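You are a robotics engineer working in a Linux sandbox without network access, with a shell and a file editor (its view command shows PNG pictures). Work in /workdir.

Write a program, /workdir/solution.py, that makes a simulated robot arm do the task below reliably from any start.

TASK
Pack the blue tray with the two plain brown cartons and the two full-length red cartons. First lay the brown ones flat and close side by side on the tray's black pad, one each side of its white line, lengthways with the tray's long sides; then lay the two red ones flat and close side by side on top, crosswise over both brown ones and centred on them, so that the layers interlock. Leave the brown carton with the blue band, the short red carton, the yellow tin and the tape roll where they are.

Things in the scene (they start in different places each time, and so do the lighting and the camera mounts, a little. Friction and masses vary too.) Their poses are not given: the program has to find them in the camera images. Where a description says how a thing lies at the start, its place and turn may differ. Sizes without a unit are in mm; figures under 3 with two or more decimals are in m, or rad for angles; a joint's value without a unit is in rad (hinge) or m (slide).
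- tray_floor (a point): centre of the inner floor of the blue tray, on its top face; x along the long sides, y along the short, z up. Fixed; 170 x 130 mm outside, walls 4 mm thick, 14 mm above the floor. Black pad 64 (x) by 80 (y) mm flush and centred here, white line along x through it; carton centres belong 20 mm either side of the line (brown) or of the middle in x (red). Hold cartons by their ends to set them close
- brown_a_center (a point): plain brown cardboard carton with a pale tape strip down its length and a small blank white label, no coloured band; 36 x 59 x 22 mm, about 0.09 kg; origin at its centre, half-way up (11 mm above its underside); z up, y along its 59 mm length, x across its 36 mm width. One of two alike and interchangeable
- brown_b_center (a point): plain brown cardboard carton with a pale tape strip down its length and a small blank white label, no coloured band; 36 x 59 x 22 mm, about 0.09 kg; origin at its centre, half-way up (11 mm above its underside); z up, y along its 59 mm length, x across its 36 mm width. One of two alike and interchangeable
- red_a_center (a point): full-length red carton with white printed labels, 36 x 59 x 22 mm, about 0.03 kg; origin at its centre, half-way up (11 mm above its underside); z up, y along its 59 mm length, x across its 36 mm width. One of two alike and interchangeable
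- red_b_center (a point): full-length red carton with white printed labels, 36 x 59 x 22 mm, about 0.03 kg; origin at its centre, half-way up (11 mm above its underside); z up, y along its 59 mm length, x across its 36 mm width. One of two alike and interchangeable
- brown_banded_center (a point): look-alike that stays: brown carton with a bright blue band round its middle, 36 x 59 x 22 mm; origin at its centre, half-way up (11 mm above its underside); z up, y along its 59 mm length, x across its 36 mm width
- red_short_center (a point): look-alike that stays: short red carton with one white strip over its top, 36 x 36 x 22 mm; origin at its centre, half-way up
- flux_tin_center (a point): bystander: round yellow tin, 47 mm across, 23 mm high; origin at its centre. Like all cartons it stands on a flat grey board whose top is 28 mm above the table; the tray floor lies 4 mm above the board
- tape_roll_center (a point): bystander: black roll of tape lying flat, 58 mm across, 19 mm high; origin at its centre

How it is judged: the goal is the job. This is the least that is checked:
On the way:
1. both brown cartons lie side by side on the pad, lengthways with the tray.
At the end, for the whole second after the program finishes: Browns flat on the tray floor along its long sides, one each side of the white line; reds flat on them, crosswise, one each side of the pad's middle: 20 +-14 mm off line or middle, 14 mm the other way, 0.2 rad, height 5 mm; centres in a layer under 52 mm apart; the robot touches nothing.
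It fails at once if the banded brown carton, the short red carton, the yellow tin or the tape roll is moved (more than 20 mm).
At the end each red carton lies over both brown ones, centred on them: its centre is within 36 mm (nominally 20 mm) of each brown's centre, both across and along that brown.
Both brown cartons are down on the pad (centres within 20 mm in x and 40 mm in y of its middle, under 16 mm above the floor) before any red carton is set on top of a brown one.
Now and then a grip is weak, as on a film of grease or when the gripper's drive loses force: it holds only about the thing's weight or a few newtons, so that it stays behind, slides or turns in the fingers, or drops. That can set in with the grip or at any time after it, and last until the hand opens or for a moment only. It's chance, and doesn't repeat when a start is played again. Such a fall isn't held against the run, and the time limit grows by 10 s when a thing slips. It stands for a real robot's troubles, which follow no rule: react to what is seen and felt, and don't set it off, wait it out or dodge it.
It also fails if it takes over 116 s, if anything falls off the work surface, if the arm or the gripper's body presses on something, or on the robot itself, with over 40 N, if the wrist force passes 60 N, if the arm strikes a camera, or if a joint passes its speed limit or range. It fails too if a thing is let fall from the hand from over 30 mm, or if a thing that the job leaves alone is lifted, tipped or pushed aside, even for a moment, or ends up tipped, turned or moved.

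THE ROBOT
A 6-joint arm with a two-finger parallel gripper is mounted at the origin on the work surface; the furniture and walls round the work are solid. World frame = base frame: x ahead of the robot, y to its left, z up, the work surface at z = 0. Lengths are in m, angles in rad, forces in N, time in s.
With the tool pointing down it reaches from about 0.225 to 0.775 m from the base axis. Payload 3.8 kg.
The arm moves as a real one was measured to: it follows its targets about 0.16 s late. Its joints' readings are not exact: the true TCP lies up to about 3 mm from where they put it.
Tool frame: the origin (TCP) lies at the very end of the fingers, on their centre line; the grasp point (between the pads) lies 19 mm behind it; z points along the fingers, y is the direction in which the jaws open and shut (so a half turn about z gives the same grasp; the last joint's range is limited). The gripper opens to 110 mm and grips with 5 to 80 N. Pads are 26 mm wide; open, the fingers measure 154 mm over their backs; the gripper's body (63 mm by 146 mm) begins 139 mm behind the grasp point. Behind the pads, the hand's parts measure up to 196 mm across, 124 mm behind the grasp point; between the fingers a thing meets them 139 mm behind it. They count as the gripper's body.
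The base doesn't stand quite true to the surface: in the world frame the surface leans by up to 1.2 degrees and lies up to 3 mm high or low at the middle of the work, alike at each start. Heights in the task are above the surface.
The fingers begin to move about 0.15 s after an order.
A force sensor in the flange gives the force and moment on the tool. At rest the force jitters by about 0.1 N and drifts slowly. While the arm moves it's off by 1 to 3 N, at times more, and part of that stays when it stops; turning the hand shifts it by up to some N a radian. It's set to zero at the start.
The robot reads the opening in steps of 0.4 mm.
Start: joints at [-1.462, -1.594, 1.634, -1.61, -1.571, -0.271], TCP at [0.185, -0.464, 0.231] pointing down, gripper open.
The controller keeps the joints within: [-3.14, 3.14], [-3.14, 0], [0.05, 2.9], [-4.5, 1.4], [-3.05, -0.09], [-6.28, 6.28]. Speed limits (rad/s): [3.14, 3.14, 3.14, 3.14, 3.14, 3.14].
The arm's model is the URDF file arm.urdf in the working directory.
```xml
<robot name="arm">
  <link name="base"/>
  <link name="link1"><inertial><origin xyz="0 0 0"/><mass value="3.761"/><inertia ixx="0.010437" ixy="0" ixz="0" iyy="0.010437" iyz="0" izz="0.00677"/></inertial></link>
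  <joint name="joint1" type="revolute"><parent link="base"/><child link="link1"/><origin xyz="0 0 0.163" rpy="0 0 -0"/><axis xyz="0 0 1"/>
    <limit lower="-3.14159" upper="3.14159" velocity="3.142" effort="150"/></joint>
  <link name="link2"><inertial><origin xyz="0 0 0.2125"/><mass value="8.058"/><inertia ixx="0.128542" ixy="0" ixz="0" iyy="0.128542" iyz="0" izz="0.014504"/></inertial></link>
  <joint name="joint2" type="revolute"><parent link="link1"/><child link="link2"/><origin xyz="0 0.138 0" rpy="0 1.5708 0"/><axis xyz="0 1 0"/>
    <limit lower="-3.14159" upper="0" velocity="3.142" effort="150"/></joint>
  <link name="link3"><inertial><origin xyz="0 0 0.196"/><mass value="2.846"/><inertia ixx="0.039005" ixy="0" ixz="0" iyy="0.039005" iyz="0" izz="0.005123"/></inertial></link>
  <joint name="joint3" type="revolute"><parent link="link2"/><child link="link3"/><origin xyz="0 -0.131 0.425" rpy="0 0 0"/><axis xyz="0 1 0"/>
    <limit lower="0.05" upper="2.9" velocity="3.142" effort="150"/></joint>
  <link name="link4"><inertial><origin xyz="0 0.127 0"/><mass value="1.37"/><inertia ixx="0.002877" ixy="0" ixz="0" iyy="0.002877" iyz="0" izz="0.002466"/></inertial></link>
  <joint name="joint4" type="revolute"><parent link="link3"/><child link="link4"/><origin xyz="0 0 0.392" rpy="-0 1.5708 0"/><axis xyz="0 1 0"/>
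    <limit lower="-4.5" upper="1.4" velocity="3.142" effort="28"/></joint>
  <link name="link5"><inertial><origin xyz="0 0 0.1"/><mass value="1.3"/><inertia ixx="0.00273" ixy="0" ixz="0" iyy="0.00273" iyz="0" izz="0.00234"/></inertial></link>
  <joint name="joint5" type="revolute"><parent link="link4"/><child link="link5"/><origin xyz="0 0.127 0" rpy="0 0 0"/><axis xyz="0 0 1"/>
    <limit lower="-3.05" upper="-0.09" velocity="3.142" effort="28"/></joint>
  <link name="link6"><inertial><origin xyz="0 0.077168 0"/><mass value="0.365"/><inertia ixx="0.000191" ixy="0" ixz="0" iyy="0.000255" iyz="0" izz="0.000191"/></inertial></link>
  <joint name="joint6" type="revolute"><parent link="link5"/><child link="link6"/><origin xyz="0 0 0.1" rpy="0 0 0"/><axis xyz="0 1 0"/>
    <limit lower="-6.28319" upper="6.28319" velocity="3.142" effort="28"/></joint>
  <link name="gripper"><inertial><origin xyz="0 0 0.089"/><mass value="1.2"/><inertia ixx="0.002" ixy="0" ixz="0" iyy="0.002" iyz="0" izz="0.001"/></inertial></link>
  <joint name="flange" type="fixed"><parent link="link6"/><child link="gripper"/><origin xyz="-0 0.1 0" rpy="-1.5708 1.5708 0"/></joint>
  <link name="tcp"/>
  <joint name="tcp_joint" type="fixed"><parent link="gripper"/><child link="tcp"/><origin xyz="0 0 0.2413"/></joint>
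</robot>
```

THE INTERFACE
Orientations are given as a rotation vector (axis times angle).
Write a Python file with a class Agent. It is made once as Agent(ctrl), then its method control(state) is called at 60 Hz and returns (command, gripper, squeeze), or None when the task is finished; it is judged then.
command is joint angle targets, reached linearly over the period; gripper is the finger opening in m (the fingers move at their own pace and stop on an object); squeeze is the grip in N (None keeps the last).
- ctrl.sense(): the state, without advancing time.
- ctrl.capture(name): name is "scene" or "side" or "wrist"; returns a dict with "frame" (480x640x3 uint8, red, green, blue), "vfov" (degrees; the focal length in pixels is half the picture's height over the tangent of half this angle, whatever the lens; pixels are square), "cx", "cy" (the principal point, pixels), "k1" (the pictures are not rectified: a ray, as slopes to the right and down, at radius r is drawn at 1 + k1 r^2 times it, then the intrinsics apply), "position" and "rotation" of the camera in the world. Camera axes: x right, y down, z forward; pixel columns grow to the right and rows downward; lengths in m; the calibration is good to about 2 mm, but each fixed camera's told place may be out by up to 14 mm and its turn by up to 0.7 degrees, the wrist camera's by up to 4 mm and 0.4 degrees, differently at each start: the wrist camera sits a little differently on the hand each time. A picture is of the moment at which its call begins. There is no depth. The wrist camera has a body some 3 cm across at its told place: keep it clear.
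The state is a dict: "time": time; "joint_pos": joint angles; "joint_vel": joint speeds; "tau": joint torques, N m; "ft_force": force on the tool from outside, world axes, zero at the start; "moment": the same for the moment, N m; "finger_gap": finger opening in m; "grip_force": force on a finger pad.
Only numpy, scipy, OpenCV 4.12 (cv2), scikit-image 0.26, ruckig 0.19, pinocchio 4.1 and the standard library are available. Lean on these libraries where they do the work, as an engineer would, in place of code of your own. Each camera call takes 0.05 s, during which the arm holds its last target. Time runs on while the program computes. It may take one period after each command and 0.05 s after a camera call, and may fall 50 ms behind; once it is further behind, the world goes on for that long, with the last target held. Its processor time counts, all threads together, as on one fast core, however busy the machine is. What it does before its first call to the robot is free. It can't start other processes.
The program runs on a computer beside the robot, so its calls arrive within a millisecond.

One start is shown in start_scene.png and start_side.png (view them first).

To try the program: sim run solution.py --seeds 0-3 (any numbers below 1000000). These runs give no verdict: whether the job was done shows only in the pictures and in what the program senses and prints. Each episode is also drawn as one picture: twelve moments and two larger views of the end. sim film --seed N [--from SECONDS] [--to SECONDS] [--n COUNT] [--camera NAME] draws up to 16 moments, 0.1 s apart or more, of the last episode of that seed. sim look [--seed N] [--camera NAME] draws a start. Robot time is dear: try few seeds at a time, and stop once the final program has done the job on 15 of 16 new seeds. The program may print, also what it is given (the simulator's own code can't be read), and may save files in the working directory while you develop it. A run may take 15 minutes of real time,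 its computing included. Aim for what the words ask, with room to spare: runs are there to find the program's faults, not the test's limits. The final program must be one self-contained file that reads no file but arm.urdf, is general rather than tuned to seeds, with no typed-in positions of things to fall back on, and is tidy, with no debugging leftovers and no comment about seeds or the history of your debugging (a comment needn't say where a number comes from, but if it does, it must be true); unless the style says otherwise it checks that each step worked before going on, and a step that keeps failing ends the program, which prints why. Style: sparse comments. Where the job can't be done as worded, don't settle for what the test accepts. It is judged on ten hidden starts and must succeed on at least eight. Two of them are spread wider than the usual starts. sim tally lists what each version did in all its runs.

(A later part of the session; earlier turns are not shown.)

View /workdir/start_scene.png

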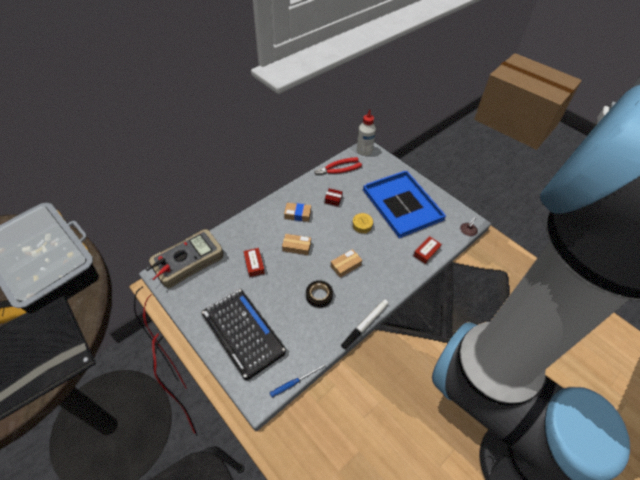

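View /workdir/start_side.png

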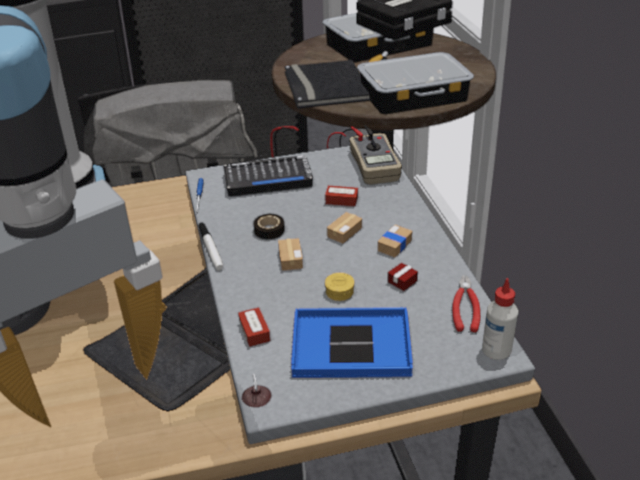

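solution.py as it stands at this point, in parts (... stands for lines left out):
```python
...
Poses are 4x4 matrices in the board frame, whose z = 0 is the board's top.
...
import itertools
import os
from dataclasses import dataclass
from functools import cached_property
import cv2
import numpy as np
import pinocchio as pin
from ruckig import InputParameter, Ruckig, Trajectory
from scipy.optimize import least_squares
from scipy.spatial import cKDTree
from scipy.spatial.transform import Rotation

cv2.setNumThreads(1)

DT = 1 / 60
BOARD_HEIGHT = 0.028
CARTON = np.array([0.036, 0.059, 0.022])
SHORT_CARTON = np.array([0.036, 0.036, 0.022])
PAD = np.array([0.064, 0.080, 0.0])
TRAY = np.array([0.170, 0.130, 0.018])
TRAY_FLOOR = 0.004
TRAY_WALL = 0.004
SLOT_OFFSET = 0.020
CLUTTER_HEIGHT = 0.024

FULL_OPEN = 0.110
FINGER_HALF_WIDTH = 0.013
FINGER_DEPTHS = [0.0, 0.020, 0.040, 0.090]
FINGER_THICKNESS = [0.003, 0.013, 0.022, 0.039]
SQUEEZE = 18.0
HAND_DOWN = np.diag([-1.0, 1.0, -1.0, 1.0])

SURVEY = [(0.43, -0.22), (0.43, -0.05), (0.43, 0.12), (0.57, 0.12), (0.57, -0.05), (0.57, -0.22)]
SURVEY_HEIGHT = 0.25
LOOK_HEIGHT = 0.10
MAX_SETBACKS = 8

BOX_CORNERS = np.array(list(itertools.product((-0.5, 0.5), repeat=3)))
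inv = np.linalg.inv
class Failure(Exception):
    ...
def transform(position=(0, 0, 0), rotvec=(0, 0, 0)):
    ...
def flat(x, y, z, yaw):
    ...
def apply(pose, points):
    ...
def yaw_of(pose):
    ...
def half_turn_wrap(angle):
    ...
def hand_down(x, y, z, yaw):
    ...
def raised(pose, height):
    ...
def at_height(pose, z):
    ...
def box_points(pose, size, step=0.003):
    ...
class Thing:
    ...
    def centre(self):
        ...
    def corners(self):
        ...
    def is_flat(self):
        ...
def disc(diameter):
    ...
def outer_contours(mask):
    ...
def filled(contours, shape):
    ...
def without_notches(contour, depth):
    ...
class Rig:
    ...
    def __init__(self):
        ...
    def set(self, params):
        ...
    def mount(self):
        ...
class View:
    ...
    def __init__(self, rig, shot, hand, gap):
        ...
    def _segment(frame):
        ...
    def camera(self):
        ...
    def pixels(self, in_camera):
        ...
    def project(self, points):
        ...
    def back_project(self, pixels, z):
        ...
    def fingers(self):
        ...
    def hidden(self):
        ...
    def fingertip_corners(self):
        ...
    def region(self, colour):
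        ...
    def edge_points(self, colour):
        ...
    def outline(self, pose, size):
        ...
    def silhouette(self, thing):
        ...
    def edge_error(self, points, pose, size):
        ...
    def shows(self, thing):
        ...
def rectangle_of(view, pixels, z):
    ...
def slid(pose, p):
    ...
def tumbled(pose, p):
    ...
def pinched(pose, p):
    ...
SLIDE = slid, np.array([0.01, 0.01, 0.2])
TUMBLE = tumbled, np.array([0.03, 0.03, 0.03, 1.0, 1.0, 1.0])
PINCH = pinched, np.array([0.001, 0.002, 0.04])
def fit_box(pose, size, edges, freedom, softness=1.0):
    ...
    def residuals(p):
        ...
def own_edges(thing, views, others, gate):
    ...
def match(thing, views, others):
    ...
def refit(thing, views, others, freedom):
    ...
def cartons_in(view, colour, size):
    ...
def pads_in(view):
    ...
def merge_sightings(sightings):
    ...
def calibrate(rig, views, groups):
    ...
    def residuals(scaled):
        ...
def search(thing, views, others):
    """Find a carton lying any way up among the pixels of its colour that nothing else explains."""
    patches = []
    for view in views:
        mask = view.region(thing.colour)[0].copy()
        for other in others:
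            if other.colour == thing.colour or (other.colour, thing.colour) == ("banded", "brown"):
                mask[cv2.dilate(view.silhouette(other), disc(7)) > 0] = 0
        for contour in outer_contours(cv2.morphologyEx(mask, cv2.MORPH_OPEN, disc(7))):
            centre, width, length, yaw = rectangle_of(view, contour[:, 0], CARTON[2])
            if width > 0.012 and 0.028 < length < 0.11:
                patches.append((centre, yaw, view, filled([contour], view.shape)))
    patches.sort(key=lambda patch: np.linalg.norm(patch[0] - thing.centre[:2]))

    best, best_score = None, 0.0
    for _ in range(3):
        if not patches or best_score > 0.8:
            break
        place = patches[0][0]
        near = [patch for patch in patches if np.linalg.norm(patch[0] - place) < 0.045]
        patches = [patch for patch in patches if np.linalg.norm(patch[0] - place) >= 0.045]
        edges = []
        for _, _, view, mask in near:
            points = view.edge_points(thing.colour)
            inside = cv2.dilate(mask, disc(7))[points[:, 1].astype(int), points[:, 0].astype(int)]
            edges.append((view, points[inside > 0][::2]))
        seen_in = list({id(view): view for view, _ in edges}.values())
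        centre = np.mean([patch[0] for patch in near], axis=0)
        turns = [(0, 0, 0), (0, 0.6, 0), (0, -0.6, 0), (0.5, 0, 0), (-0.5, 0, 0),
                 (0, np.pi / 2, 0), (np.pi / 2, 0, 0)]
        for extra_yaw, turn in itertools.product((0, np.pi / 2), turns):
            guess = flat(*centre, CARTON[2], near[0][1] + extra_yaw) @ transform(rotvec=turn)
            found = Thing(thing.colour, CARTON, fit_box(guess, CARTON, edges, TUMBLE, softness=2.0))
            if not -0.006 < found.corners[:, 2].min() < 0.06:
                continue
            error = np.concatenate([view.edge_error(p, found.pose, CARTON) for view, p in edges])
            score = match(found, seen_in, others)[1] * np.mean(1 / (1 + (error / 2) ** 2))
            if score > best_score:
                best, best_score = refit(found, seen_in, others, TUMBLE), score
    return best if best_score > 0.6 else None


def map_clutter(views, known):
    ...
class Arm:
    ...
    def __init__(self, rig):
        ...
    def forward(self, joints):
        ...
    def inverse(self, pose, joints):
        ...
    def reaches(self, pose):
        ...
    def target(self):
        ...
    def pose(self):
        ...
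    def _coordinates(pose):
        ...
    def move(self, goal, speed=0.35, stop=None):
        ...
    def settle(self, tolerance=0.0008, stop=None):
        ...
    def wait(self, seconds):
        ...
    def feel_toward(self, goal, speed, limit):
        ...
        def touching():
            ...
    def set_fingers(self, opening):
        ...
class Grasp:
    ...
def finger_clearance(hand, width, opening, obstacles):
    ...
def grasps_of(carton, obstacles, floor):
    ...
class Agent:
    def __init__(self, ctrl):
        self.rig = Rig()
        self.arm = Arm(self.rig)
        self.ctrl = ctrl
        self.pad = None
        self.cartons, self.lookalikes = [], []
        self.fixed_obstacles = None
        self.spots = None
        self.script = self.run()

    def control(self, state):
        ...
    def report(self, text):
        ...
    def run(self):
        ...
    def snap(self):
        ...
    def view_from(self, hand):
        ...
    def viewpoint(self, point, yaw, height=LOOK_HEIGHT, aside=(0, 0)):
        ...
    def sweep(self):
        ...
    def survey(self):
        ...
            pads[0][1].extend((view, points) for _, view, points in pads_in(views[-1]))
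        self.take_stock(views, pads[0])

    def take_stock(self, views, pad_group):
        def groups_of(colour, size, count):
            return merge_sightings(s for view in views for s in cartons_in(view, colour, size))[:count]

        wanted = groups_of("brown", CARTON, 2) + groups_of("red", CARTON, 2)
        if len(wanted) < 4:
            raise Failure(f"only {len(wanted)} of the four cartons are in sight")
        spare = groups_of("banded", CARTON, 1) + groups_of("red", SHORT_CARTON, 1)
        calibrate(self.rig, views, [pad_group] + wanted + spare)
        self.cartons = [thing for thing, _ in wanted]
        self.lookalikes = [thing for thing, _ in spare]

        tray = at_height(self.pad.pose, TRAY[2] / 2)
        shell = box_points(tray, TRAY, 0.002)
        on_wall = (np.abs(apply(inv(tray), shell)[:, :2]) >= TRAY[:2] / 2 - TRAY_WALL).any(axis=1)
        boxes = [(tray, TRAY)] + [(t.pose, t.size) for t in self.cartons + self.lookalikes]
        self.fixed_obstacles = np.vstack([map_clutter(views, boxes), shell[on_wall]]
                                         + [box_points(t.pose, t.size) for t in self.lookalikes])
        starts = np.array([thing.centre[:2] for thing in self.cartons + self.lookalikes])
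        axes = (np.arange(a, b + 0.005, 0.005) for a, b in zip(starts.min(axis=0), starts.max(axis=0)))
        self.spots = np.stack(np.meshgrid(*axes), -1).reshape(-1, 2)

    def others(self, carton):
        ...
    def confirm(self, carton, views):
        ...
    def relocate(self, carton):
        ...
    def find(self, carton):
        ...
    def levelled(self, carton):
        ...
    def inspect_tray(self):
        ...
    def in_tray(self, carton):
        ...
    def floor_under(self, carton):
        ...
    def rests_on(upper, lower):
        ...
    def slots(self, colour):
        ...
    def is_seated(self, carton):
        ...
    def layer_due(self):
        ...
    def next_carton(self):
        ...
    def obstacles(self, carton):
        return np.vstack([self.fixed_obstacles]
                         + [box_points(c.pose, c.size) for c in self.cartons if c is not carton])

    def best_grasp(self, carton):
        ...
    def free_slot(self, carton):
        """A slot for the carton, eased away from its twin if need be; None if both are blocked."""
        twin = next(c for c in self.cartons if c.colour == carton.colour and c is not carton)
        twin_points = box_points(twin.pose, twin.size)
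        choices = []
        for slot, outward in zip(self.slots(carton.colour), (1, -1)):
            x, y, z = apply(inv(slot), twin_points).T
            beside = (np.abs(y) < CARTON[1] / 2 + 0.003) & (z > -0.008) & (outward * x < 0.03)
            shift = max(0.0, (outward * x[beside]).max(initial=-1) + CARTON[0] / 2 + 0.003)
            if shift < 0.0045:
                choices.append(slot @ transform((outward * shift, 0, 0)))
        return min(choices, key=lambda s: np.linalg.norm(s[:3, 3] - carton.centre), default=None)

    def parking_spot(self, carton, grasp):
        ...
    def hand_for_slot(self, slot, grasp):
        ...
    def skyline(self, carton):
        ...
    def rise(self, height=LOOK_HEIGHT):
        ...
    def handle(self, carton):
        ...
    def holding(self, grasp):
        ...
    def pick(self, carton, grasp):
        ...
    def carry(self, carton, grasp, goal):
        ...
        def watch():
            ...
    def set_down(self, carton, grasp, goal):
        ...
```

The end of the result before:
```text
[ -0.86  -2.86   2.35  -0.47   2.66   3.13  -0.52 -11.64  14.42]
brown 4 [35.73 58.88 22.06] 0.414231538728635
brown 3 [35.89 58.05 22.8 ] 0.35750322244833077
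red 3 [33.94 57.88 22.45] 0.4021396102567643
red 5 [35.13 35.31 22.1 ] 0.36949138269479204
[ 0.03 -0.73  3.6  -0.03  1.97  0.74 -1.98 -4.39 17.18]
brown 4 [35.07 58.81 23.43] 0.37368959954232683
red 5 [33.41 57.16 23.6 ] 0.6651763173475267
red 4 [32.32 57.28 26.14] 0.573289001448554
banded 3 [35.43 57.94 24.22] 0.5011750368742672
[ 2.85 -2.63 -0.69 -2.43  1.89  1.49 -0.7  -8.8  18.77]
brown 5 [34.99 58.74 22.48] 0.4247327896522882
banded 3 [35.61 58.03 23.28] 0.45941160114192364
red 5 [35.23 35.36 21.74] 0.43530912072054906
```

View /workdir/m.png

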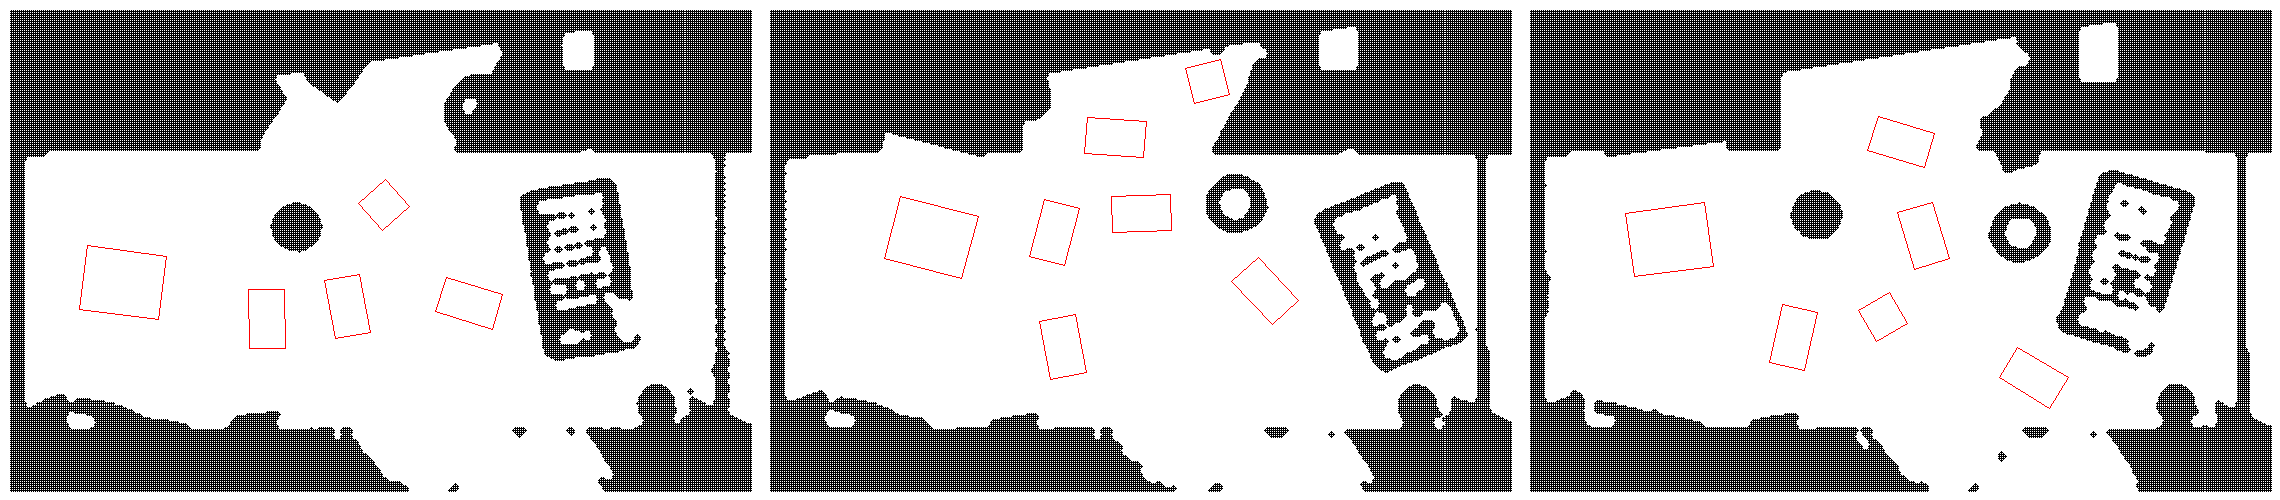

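```bash
cd /workdir; python3 - <<'E'
s=open('solution.py').read()
s=s.replace('''SHORT_CARTON = np.array([0.036, 0.036, 0.022])
''','''RED_BODY = np.array([0.034, 0.058, 0.022])  # the part of a red carton that shows red
SHORT_BODY = np.array([0.035, 0.035, 0.022])
''')
s=s.replace('SHORT_CARTON','SHORT_BODY').replace('groups_of("red", CARTON, 2)','groups_of("red", RED_BODY, 2)')
s=s.replace('(0.57, 0.12), (0.57, -0.05), (0.57, -0.22)','(0.59, 0.12), (0.59, -0.05), (0.59, -0.22)')
s=s.replace('found = Thing(thing.colour, CARTON, fit_box(guess, CARTON, edges, TUMBLE, softness=2.0))','found = Thing(thing.colour, thing.size, fit_box(guess, thing.size, edges, TUMBLE, softness=2.0))')
s=s.replace('view.edge_error(p, found.pose, CARTON)','view.edge_error(p, found.pose, found.size)')
s=s.replace('box_points(c.pose, c.size) for c in self.cartons if','box_points(c.pose, CARTON) for c in self.cartons if').replace('box_points(twin.pose, twin.size)','box_points(twin.pose, CARTON)')
open('solution.py','w').write(s)
E
cat > dbg_tail.py <<'E'

import pickle as _pk, time as _t, copy as _cp
np.set_printoptions(precision=4,suppress=True,linewidth=170)
_Base=Agent
class _Ctrl:
    def __init__(s,c,a): s.c=c; s.a=a
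    def sense(s): return s.c.sense()
    def capture(s,n):
        st=s.c.sense(); d=s.c.capture(n); s.a.shots.append(dict(d,st=st,things=[(t.colour,t.size,t.pose.copy()) for t in s.a.cartons+s.a.lookalikes])); return d
class Agent(_Base):
    def __init__(s,c):
        s.shots=[]; s.tr=[]; super().__init__(_Ctrl(c,s))
    def take_stock(s,v,p):
        super().take_stock(v,p); print('rig',s.rig.params*1e3,'pad',s.pad.centre,round(yaw_of(s.pad.pose),2),'lookalikes',len(s.lookalikes))
    def confirm(s,c,views):
        o=s.others(c); old=c.pose.copy(); ok=super().confirm(c,views)
        f=c if ok else refit(c,views,o,SLIDE if c.is_flat else TUMBLE)
        rel=inv(s.pad.pose)@f.pose
        if VERB or not ok: print('   confirm',c.colour,ok,np.round(match(f,views,o),2),'moved',((f.centre-old[:3,3])*1e3).round(1),'in pad',(rel[:3,3]*1e3).round(1),round(half_turn_wrap(yaw_of(rel)),3))
        return ok
    def find(s,c):
        yield from super().find(c); print('   found',c.centre,'up',c.pose[2,:3].round(2))
    def pick(s,c,g):
        cl=finger_clearance(g.hand,g.width,g.opening,s.obstacles(c))
        r=yield from super().pick(c,g)
        if VERB or cl<.004 or not r or not g.packs: print('   pick',c.centre,'open',round(g.opening,4),'tipz',round(g.hand[2,3],4),'clear',round(cl,4),'packs',g.packs,'gap',s.arm.state['finger_gap'])
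        return r
    def control(s,st):
        try: r=super().control(st)
        except Exception:
            import traceback; traceback.print_exc(); print(traceback.format_exc()); r=None
        s.tr.append((st,s.arm.target,s.arm.pose,s.arm.opening))
        if r is None:
            for c in s.cartons:
                rel=inv(s.pad.pose)@c.pose; print('   end',c.colour,(rel[:3,3]*1e3).round(1),round(half_turn_wrap(yaw_of(rel)),3),end=';')
            n='data/r%d.pkl'%(_t.time_ns()//1000%10**10); print('\n',n)
            _pk.dump(dict(shots=s.shots,tr=s.tr,rig=s.rig.params,pad=s.pad and s.pad.pose,obs=s.fixed_obstacles),open(n,'wb'))
        return r
E
mk(){ cat solution.py dbg_tail.py > dbg.py; echo "VERB=1" >> dbg.py; }; mk; sim run dbg.py --seeds 0
```

```text
seed 0: ran (54.33 s, 0.59 s of it while the program computed)
  peaks (forces smoothed over 0.04 s; joint_speed as a share of its limit): {'wrist_N': 9.01, 'joint_speed': 0.6}
  printed:
    rig [-1.1273 -2.6476  1.8147  0.3267  3.9978  1.2828  0.0866 -7.4528 15.5551] pad [0.4976 0.206  0.004 ] -0.13 lookalikes 2
       confirm brown True [1.   0.97] moved [0.  0.1 0. ] in pad [  23.6 -345.1    7. ] -0.179
       pick [ 0.4769 -0.1393  0.011 ] open 0.071 tipz 0.005 clear 0.0154 packs True gap 0.057365
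     20.6 s  brown carton set in the tray
       confirm brown True [1.   0.98] moved [ 0.4 -0.4  0. ] in pad [  0.4 -20.3  11. ] -1.564
       confirm brown True [1.   0.96] moved [-0.   0.4  0. ] in pad [   4.7 -224.4    7. ] -1.251
       pick [ 0.4736 -0.0171  0.011 ] open 0.071 tipz 0.005 clear 0.0167 packs True gap 0.057365
     32.4 s  brown carton set in the tray
       confirm brown True [1.   0.99] moved [ 0.5 -0.4  0. ] in pad [ 0.6 19.6 11. ] -1.562
       confirm brown True [1.   0.98] moved [0.1 0.  0. ] in pad [  0.5 -20.3  11. ] -1.565
       confirm red True [1.   0.96] moved [-0.3  0.1  0. ] in pad [ 190.6 -102.6    7. ] 1.123
       pick [0.6735 0.08   0.011 ] open 0.071 tipz 0.005 clear 0.0159 packs True gap 0.056979999999999996
     41.0 s  red carton set in the tray
       confirm red True [1.   0.98] moved [ 0.6 -0.5  0. ] in pad [21.2 -0.7 33. ] 0.001
       confirm brown True [0.98 0.92] moved [-0.  -0.5  0. ] in pad [ 0.6 19.1 11. ] -1.571
       confirm brown True [1.   0.99] moved [ 0.  -0.1  0. ] in pad [  0.6 -20.4  11. ] 1.57
       confirm red True [1.   0.99] moved [0.  0.5 0. ] in pad [ -17.8 -146.1    7. ] -1.43
       pick [0.4612 0.0634 0.011 ] open 0.071 tipz 0.005 clear 0.02 packs True gap 0.056979999999999996
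     51.9 s  red carton set in the tray
       confirm red True [1.   0.99] moved [ 0.2 -0.2  0. ] in pad [-19.2  -0.9  33. ] 0.012
       confirm red True [1.   0.99] moved [-0.  -0.2  0. ] in pad [21.2 -0.9 33. ] 0.002
       confirm brown True [0.96 0.8 ] moved [ 0.2 -0.   0. ] in pad [ 0.8 19.1 11. ] 1.571
       confirm brown True [0.98 0.81] moved [ 0.1 -0.1  0. ] in pad [  0.7 -20.5  11. ] 1.57
     52.9 s  all four cartons are seen in place
       end brown [ 0.8 19.1 11. ] 1.571;   end brown [  0.7 -20.5  11. ] 1.57;   end red [-19.2  -0.9  33. ] 0.012;   end red [21.2 -0.9 33. ] 0.002;
     data/r1366042675.pkl
seed 0 drawn, picture: /workdir/pics/film_5_0.png
1 run
```

View /workdir/pics/film_5_0.png

```bash
cd /workdir; cat > show.py <<'E'
import pickle,sys,cv2,numpy as np
D=pickle.load(open(sys.argv[1],'rb'));t0,t1=float(sys.argv[2]),float(sys.argv[3])
ims=[]
for d in D['shots']:
    if t0<=d['st']['time']<=t1:
        im=cv2.resize(d['frame'][...,::-1],(480,360),interpolation=3);cv2.putText(im,'%.1f'%d['st']['time'],(5,20),0,.7,(0,255,0),2);ims.append(im)
ims=ims[:16]
while len(ims)%4: ims.append(ims[0]*0)
cv2.imwrite('m.png',np.vstack([np.hstack(ims[i:i+4]) for i in range(0,len(ims),4)]))
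E
cat > tr.py <<'E'
import pickle,sys,numpy as np
np.set_printoptions(precision=1,suppress=True,linewidth=170)
D=pickle.load(open(sys.argv[1],'rb'));t0,t1=float(sys.argv[2]),float(sys.argv[3])
for st,tg,p,o in D['tr'][::int(sys.argv[4])]:
    if t0<=st['time']<=t1: print('%.2f'%st['time'],tg[:3,3]*1e3,p[:3,3]*1e3,st['ft_force'],'%.1f %.1f %.1f'%(o*1e3,st['finger_gap']*1e3,st['grip_force']))
E
python3 show.py data/r1366042675.pkl 9 60; python3 tr.py data/r1366042675.pkl 14.5 21 5
```

View /workdir/m.png

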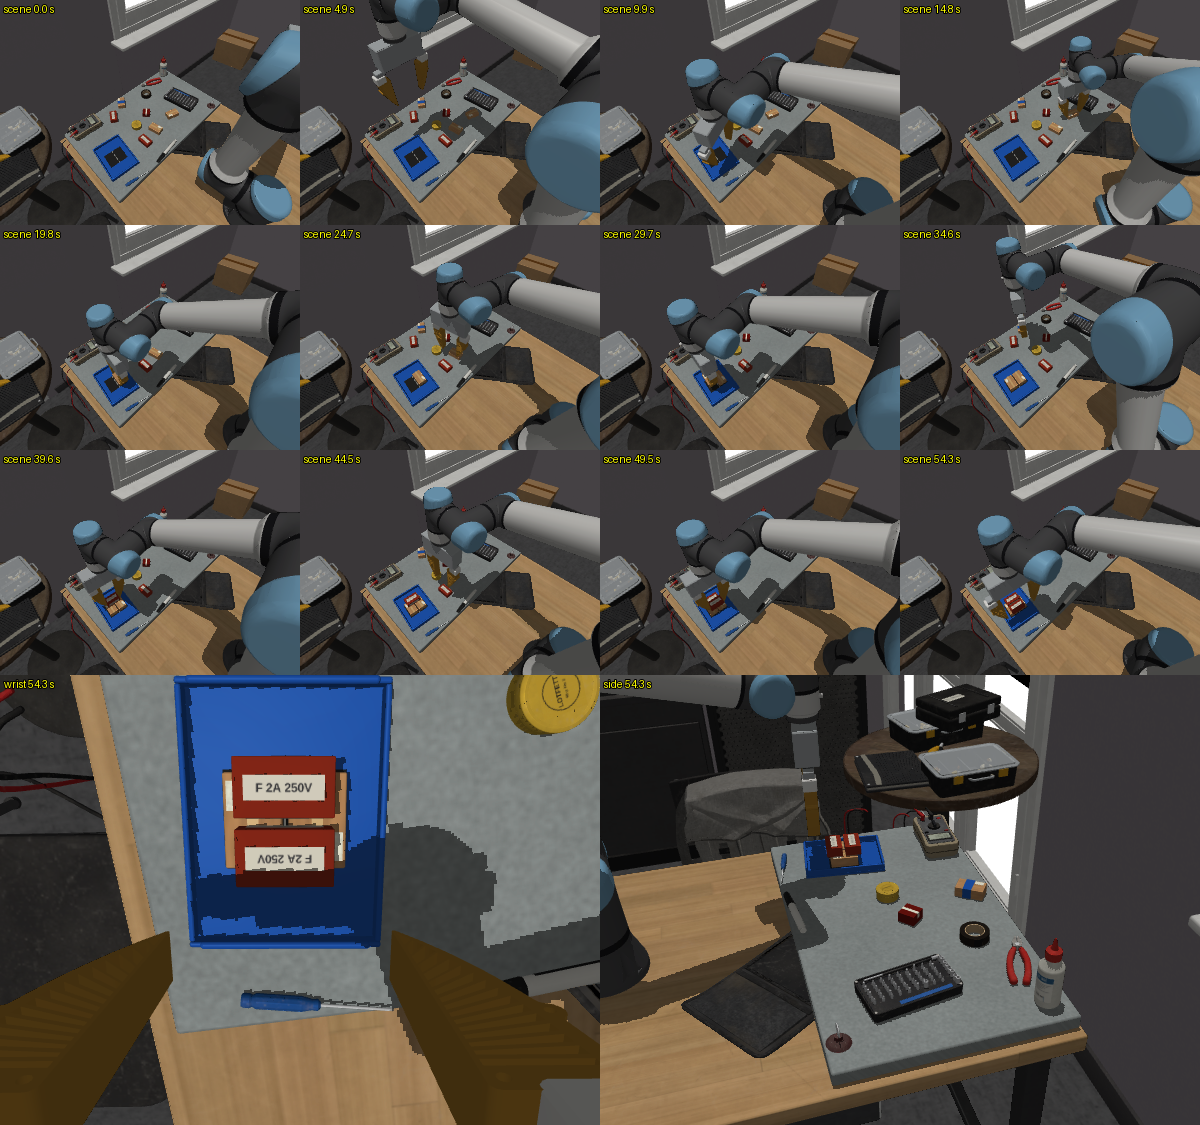

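```text
14.53 [ 476.9 -139.3   19. ] [ 476.9 -139.3   26.6] [-6.8 -1.5  0.6] 71.0 70.8 0.0
14.61 [ 476.9 -139.3   15.3] [ 476.9 -139.3   22.9] [-6.5 -2.   0.3] 71.0 70.8 0.0
14.69 [ 476.9 -139.3   11.5] [ 476.9 -139.3   19.2] [-6.7 -1.4 -0.2] 71.0 70.8 0.0
14.78 [ 476.9 -139.3    7.8] [ 476.9 -139.3   15.4] [-6.4 -1.5  0.5] 71.0 70.8 0.0
14.86 [ 476.9 -139.3    5.2] [ 476.9 -139.3   11.6] [-7.1 -1.9 -0. ] 71.0 70.8 0.0
14.94 [ 476.9 -139.3    5. ] [ 476.9 -139.3    8.3] [-6.9 -1.7 -0.4] 71.0 70.8 0.0
15.03 [ 476.9 -139.3    5. ] [ 476.8 -139.2    6.2] [-7.  -1.5 -0.2] 71.0 70.8 0.0
15.11 [ 476.9 -139.3    5. ] [ 476.9 -139.3    5.5] [-7.  -1.5  0.3] 71.0 70.8 0.0
15.19 [ 476.9 -139.3    5. ] [ 476.9 -139.3    5.1] [-7.  -1.5  0.5] 0.0 70.8 0.0
15.28 [ 476.9 -139.3    5. ] [ 476.9 -139.3    5.1] [-7.  -1.8  0.4] 0.0 70.8 0.0
15.36 [ 476.9 -139.3    5. ] [ 476.9 -139.2    5. ] [-7.  -1.9  0.4] 0.0 66.2 0.0
15.44 [ 476.9 -139.3    5. ] [ 476.9 -139.3    5. ] [-7.3 -1.7  0.4] 0.0 57.4 18.0
15.53 [ 476.9 -139.3    5.2] [ 476.9 -139.3    5. ] [-7.3 -1.8  0.3] 0.0 57.4 18.0
15.61 [ 476.9 -139.3    8.9] [ 476.9 -139.2    5.1] [-7.1 -1.8 -0.8] 0.0 57.4 18.0
15.69 [ 476.9 -139.3   19.2] [ 476.7 -139.1    6.3] [-6.4 -1.5 -2. ] 0.0 57.4 18.0
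15.78 [ 476.9 -139.3   31.6] [ 476.6 -139.1   11.3] [-6.9 -1.1 -2.6] 0.0 57.4 18.0
15.86 [ 476.9 -139.3   42.3] [ 476.8 -139.2   20.4] [-6.7 -1.1 -1.9] 0.0 57.4 18.0
15.94 [ 476.9 -139.3   46.7] [ 477.  -139.3   31.1] [-6.4 -1.2 -0.9] 0.0 57.4 18.0
16.02 [ 476.9 -139.3   47. ] [ 477.2 -139.4   39.8] [-6.4 -2.3 -0. ] 0.0 57.4 18.0
16.11 [ 476.9 -139.3   47. ] [ 477.1 -139.4   44.3] [-6.9 -1.6 -0.5] 0.0 57.4 18.0
16.19 [ 476.9 -139.3   47. ] [ 477.  -139.3   46. ] [-6.3 -1.6 -1.2] 0.0 57.4 18.0
16.27 [ 476.9 -138.5   47. ] [ 476.9 -139.3   46.6] [-6.8 -1.6 -0.9] 0.0 57.4 18.0
16.36 [ 477.2 -133.6   47. ] [ 476.9 -139.    46.8] [-7.  -2.1 -1. ] 0.0 57.4 18.0
16.44 [ 477.9 -122.3   47. ] [ 477.  -137.1   46.9] [-7.2 -3.1 -1.2] 0.0 57.4 18.0
16.52 [ 478.8 -104.5   47. ] [ 477.4 -131.    46.9] [-7.3 -3.1 -0.7] 0.0 57.4 18.0
16.61 [480.1 -81.4  47. ] [ 478.  -119.4   46.8] [-7.5 -3.9 -1.3] 0.0 57.4 18.0
16.69 [481.5 -56.7  47. ] [ 479.2 -102.1   46.9] [-9.3 -3.2 -1. ] 0.0 57.4 18.0
16.77 [482.9 -31.8  47. ] [480.6 -80.5  46.9] [-9.  -4.1 -0.5] 0.0 57.4 18.0
16.86 [484.3  -7.   47. ] [482.1 -56.9  47. ] [-8.  -5.4 -0.8] 0.0 57.4 18.0
16.94 [485.7  17.8  47. ] [483.5 -32.6  47. ] [-9.  -6.4 -1.6] 0.0 57.4 18.0
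17.02 [487.   42.6  47. ] [484.9  -7.9  47. ] [-9.8 -6.2  0.7] 0.0 57.4 18.0
17.11 [488.4  67.4  47. ] [486.3  16.7  47. ] [-9.7 -7.2  1.2] 0.0 57.4 18.0
17.19 [489.8  92.2  47. ] [487.7  41.5  46.9] [-9.1 -9.1 -0.9] 0.0 57.4 18.0
17.27 [491.2 117.   47. ] [489.1  66.3  47. ] [ -8.7 -10.1  -0.3] 0.0 57.4 18.0
17.36 [492.5 141.3  47. ] [490.4  91.   47. ] [ -9.8 -11.4  -1.5] 0.0 57.4 18.0
17.44 [493.7 161.9  47. ] [491.8 115.7  47. ] [ -9.  -12.3  -2.5] 0.0 57.4 18.0
17.52 [494.5 176.2  47. ] [493.  138.8  47. ] [ -8.1 -10.   -2.4] 0.0 57.4 18.0
17.61 [494.9 184.   47. ] [493.9 158.2  47. ] [ -7.3 -10.8  -1.3] 0.0 57.4 18.0
17.69 [495.  186.1  47. ] [494.5 172.3  47. ] [ -8.  -11.4  -0.8] 0.0 57.4 18.0
17.77 [495.  186.2  47. ] [494.8 180.4  47. ] [ -7.1 -12.3  -1.3] 0.0 57.4 18.0
17.86 [495.  186.2  47. ] [494.9 184.1  46.9] [ -6.6 -12.9  -1.4] 0.0 57.4 18.0
17.94 [495.  186.2  47. ] [494.9 185.5  46.9] [ -6.5 -13.7  -0.7] 0.0 57.4 18.0
18.07 [495.  186.2  46. ] [494.9 186.1  46.9] [ -6.2 -13.8  -0.4] 0.0 57.4 18.0
18.16 [495.  186.2  42.2] [495.  186.2  46.7] [ -6.4 -13.9  -0.3] 0.0 57.4 18.0
18.24 [495.  186.2  38. ] [495.1 186.2  44.9] [ -7.4 -14.4  -0.7] 0.0 57.4 18.0
18.32 [495.  186.2  33.9] [495.  186.2  41.7] [ -6.4 -14.4  -0.2] 0.0 57.4 18.0
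18.41 [495.  186.2  29.7] [495.  186.2  37.9] [ -6.8 -13.9  -0.2] 0.0 57.4 18.0
18.49 [495.  186.2  25.5] [495.  186.2  33.9] [ -6.5 -13.6  -0.4] 0.0 57.4 18.0
18.57 [495.  186.2  21.4] [495.  186.2  29.8] [ -6.8 -13.6  -0.1] 0.0 57.4 18.0
18.66 [495.  186.2  17.2] [495.  186.2  25.6] [ -6.7 -13.5  -1.2] 0.0 57.4 18.0
18.74 [495.  186.2  14.2] [495.  186.2  21.5] [ -7.1 -13.9  -0.4] 0.0 57.4 18.0
18.82 [495.  186.2  14. ] [495.  186.2  17.7] [ -6.8 -13.1  -1. ] 0.0 57.4 18.0
18.91 [495.  186.2  14. ] [494.9 186.2  15.4] [ -5.9 -14.3  -1. ] 0.0 57.4 18.0
18.99 [495.  186.2  14. ] [494.9 186.2  14.4] [ -6.4 -14.3  -1. ] 0.0 57.4 18.0
19.07 [495.  186.2  14. ] [494.9 186.2  14.1] [ -6.3 -14.4  -0.8] 0.0 57.4 18.0
19.16 [495.  186.2  13.2] [494.9 186.2  14. ] [ -6.4 -14.   -0.6] 0.0 57.4 18.0
19.24 [495.  186.2  12.2] [495.  186.2  13.7] [ -6.6 -13.7  -0.5] 0.0 57.4 18.0
19.32 [495.  186.2  11.2] [495.  186.2  13. ] [ -6.7 -13.9  -0.9] 0.0 57.4 18.0
19.41 [495.  186.2  10.2] [495.  186.2  12.1] [ -6.8 -13.9  -1. ] 0.0 57.4 18.0
19.49 [495.  186.2   9.2] [495.  186.2  11.2] [ -6.4 -13.9  -0.7] 0.0 57.4 18.0
19.57 [495.  186.2   8.2] [495.  186.2  10.2] [ -6.1 -13.4  -0.4] 0.0 57.4 18.0
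19.66 [495.  186.2  10. ] [495.1 186.2   9.7] [-10.4 -13.5  10.4] 0.0 57.4 18.0
19.74 [495.  186.2  10. ] [495.1 186.2   9.9] [ -7.8 -13.6   4.1] 0.0 57.4 18.0
19.82 [495.  186.2  10. ] [495.1 186.2  10. ] [ -6.8 -13.4   1.8] 71.0 57.4 18.0
19.91 [495.  186.2  10. ] [495.  186.2  10. ] [ -6.3 -13.3   1.1] 71.0 57.4 18.0
19.99 [495.  186.2  10. ] [495.  186.2  10. ] [ -6.2 -13.4   0.6] 71.0 64.7 0.0
20.07 [495.  186.2  10. ] [495.  186.2  10. ] [ -6.4 -13.3   0.6] 71.0 70.1 0.0
20.16 [495.  186.2  10. ] [495.  186.2  10. ] [ -6.2 -13.2   0.5] 71.0 70.8 0.0
20.24 [495.  186.2  10.9] [495.  186.2  10. ] [ -6.4 -13.3   0.7] 71.0 70.8 0.0
20.32 [495.  186.2  17.1] [494.9 186.2  10.2] [ -6.2 -13.3   0.1] 71.0 70.8 0.0
20.41 [495.  186.2  26.8] [494.8 186.2  12.6] [ -6.7 -13.4  -1. ] 71.0 70.8 0.0
20.49 [495.  186.2  35.2] [494.8 186.2  18.7] [ -7.2 -13.8  -1.1] 71.0 70.8 0.0
20.57 [495.  186.2  37.9] [495.  186.2  26.7] [ -6.7 -13.6   0.2] 71.0 70.8 0.0
20.66 [495.  186.2  38. ] [495.2 186.2  33.1] [ -6.2 -13.9   0. ] 71.0 70.8 0.0
20.74 [495.  186.2  40.4] [495.2 186.2  36.2] [ -7.  -13.7  -0. ] 71.0 70.8 0.0
20.82 [495.  186.2  44.6] [495.  186.2  38.1] [ -7.1 -14.   -0.2] 71.0 70.8 0.0
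20.91 [495.  186.2  46. ] [494.9 186.2  41. ] [ -7.  -13.8  -1.1] 71.0 70.8 0.0
20.99 [494.9 185.8  46.5] [495.1 186.2  43.8] [ -6.8 -13.9   0.3] 110.0 70.8 0.0
```

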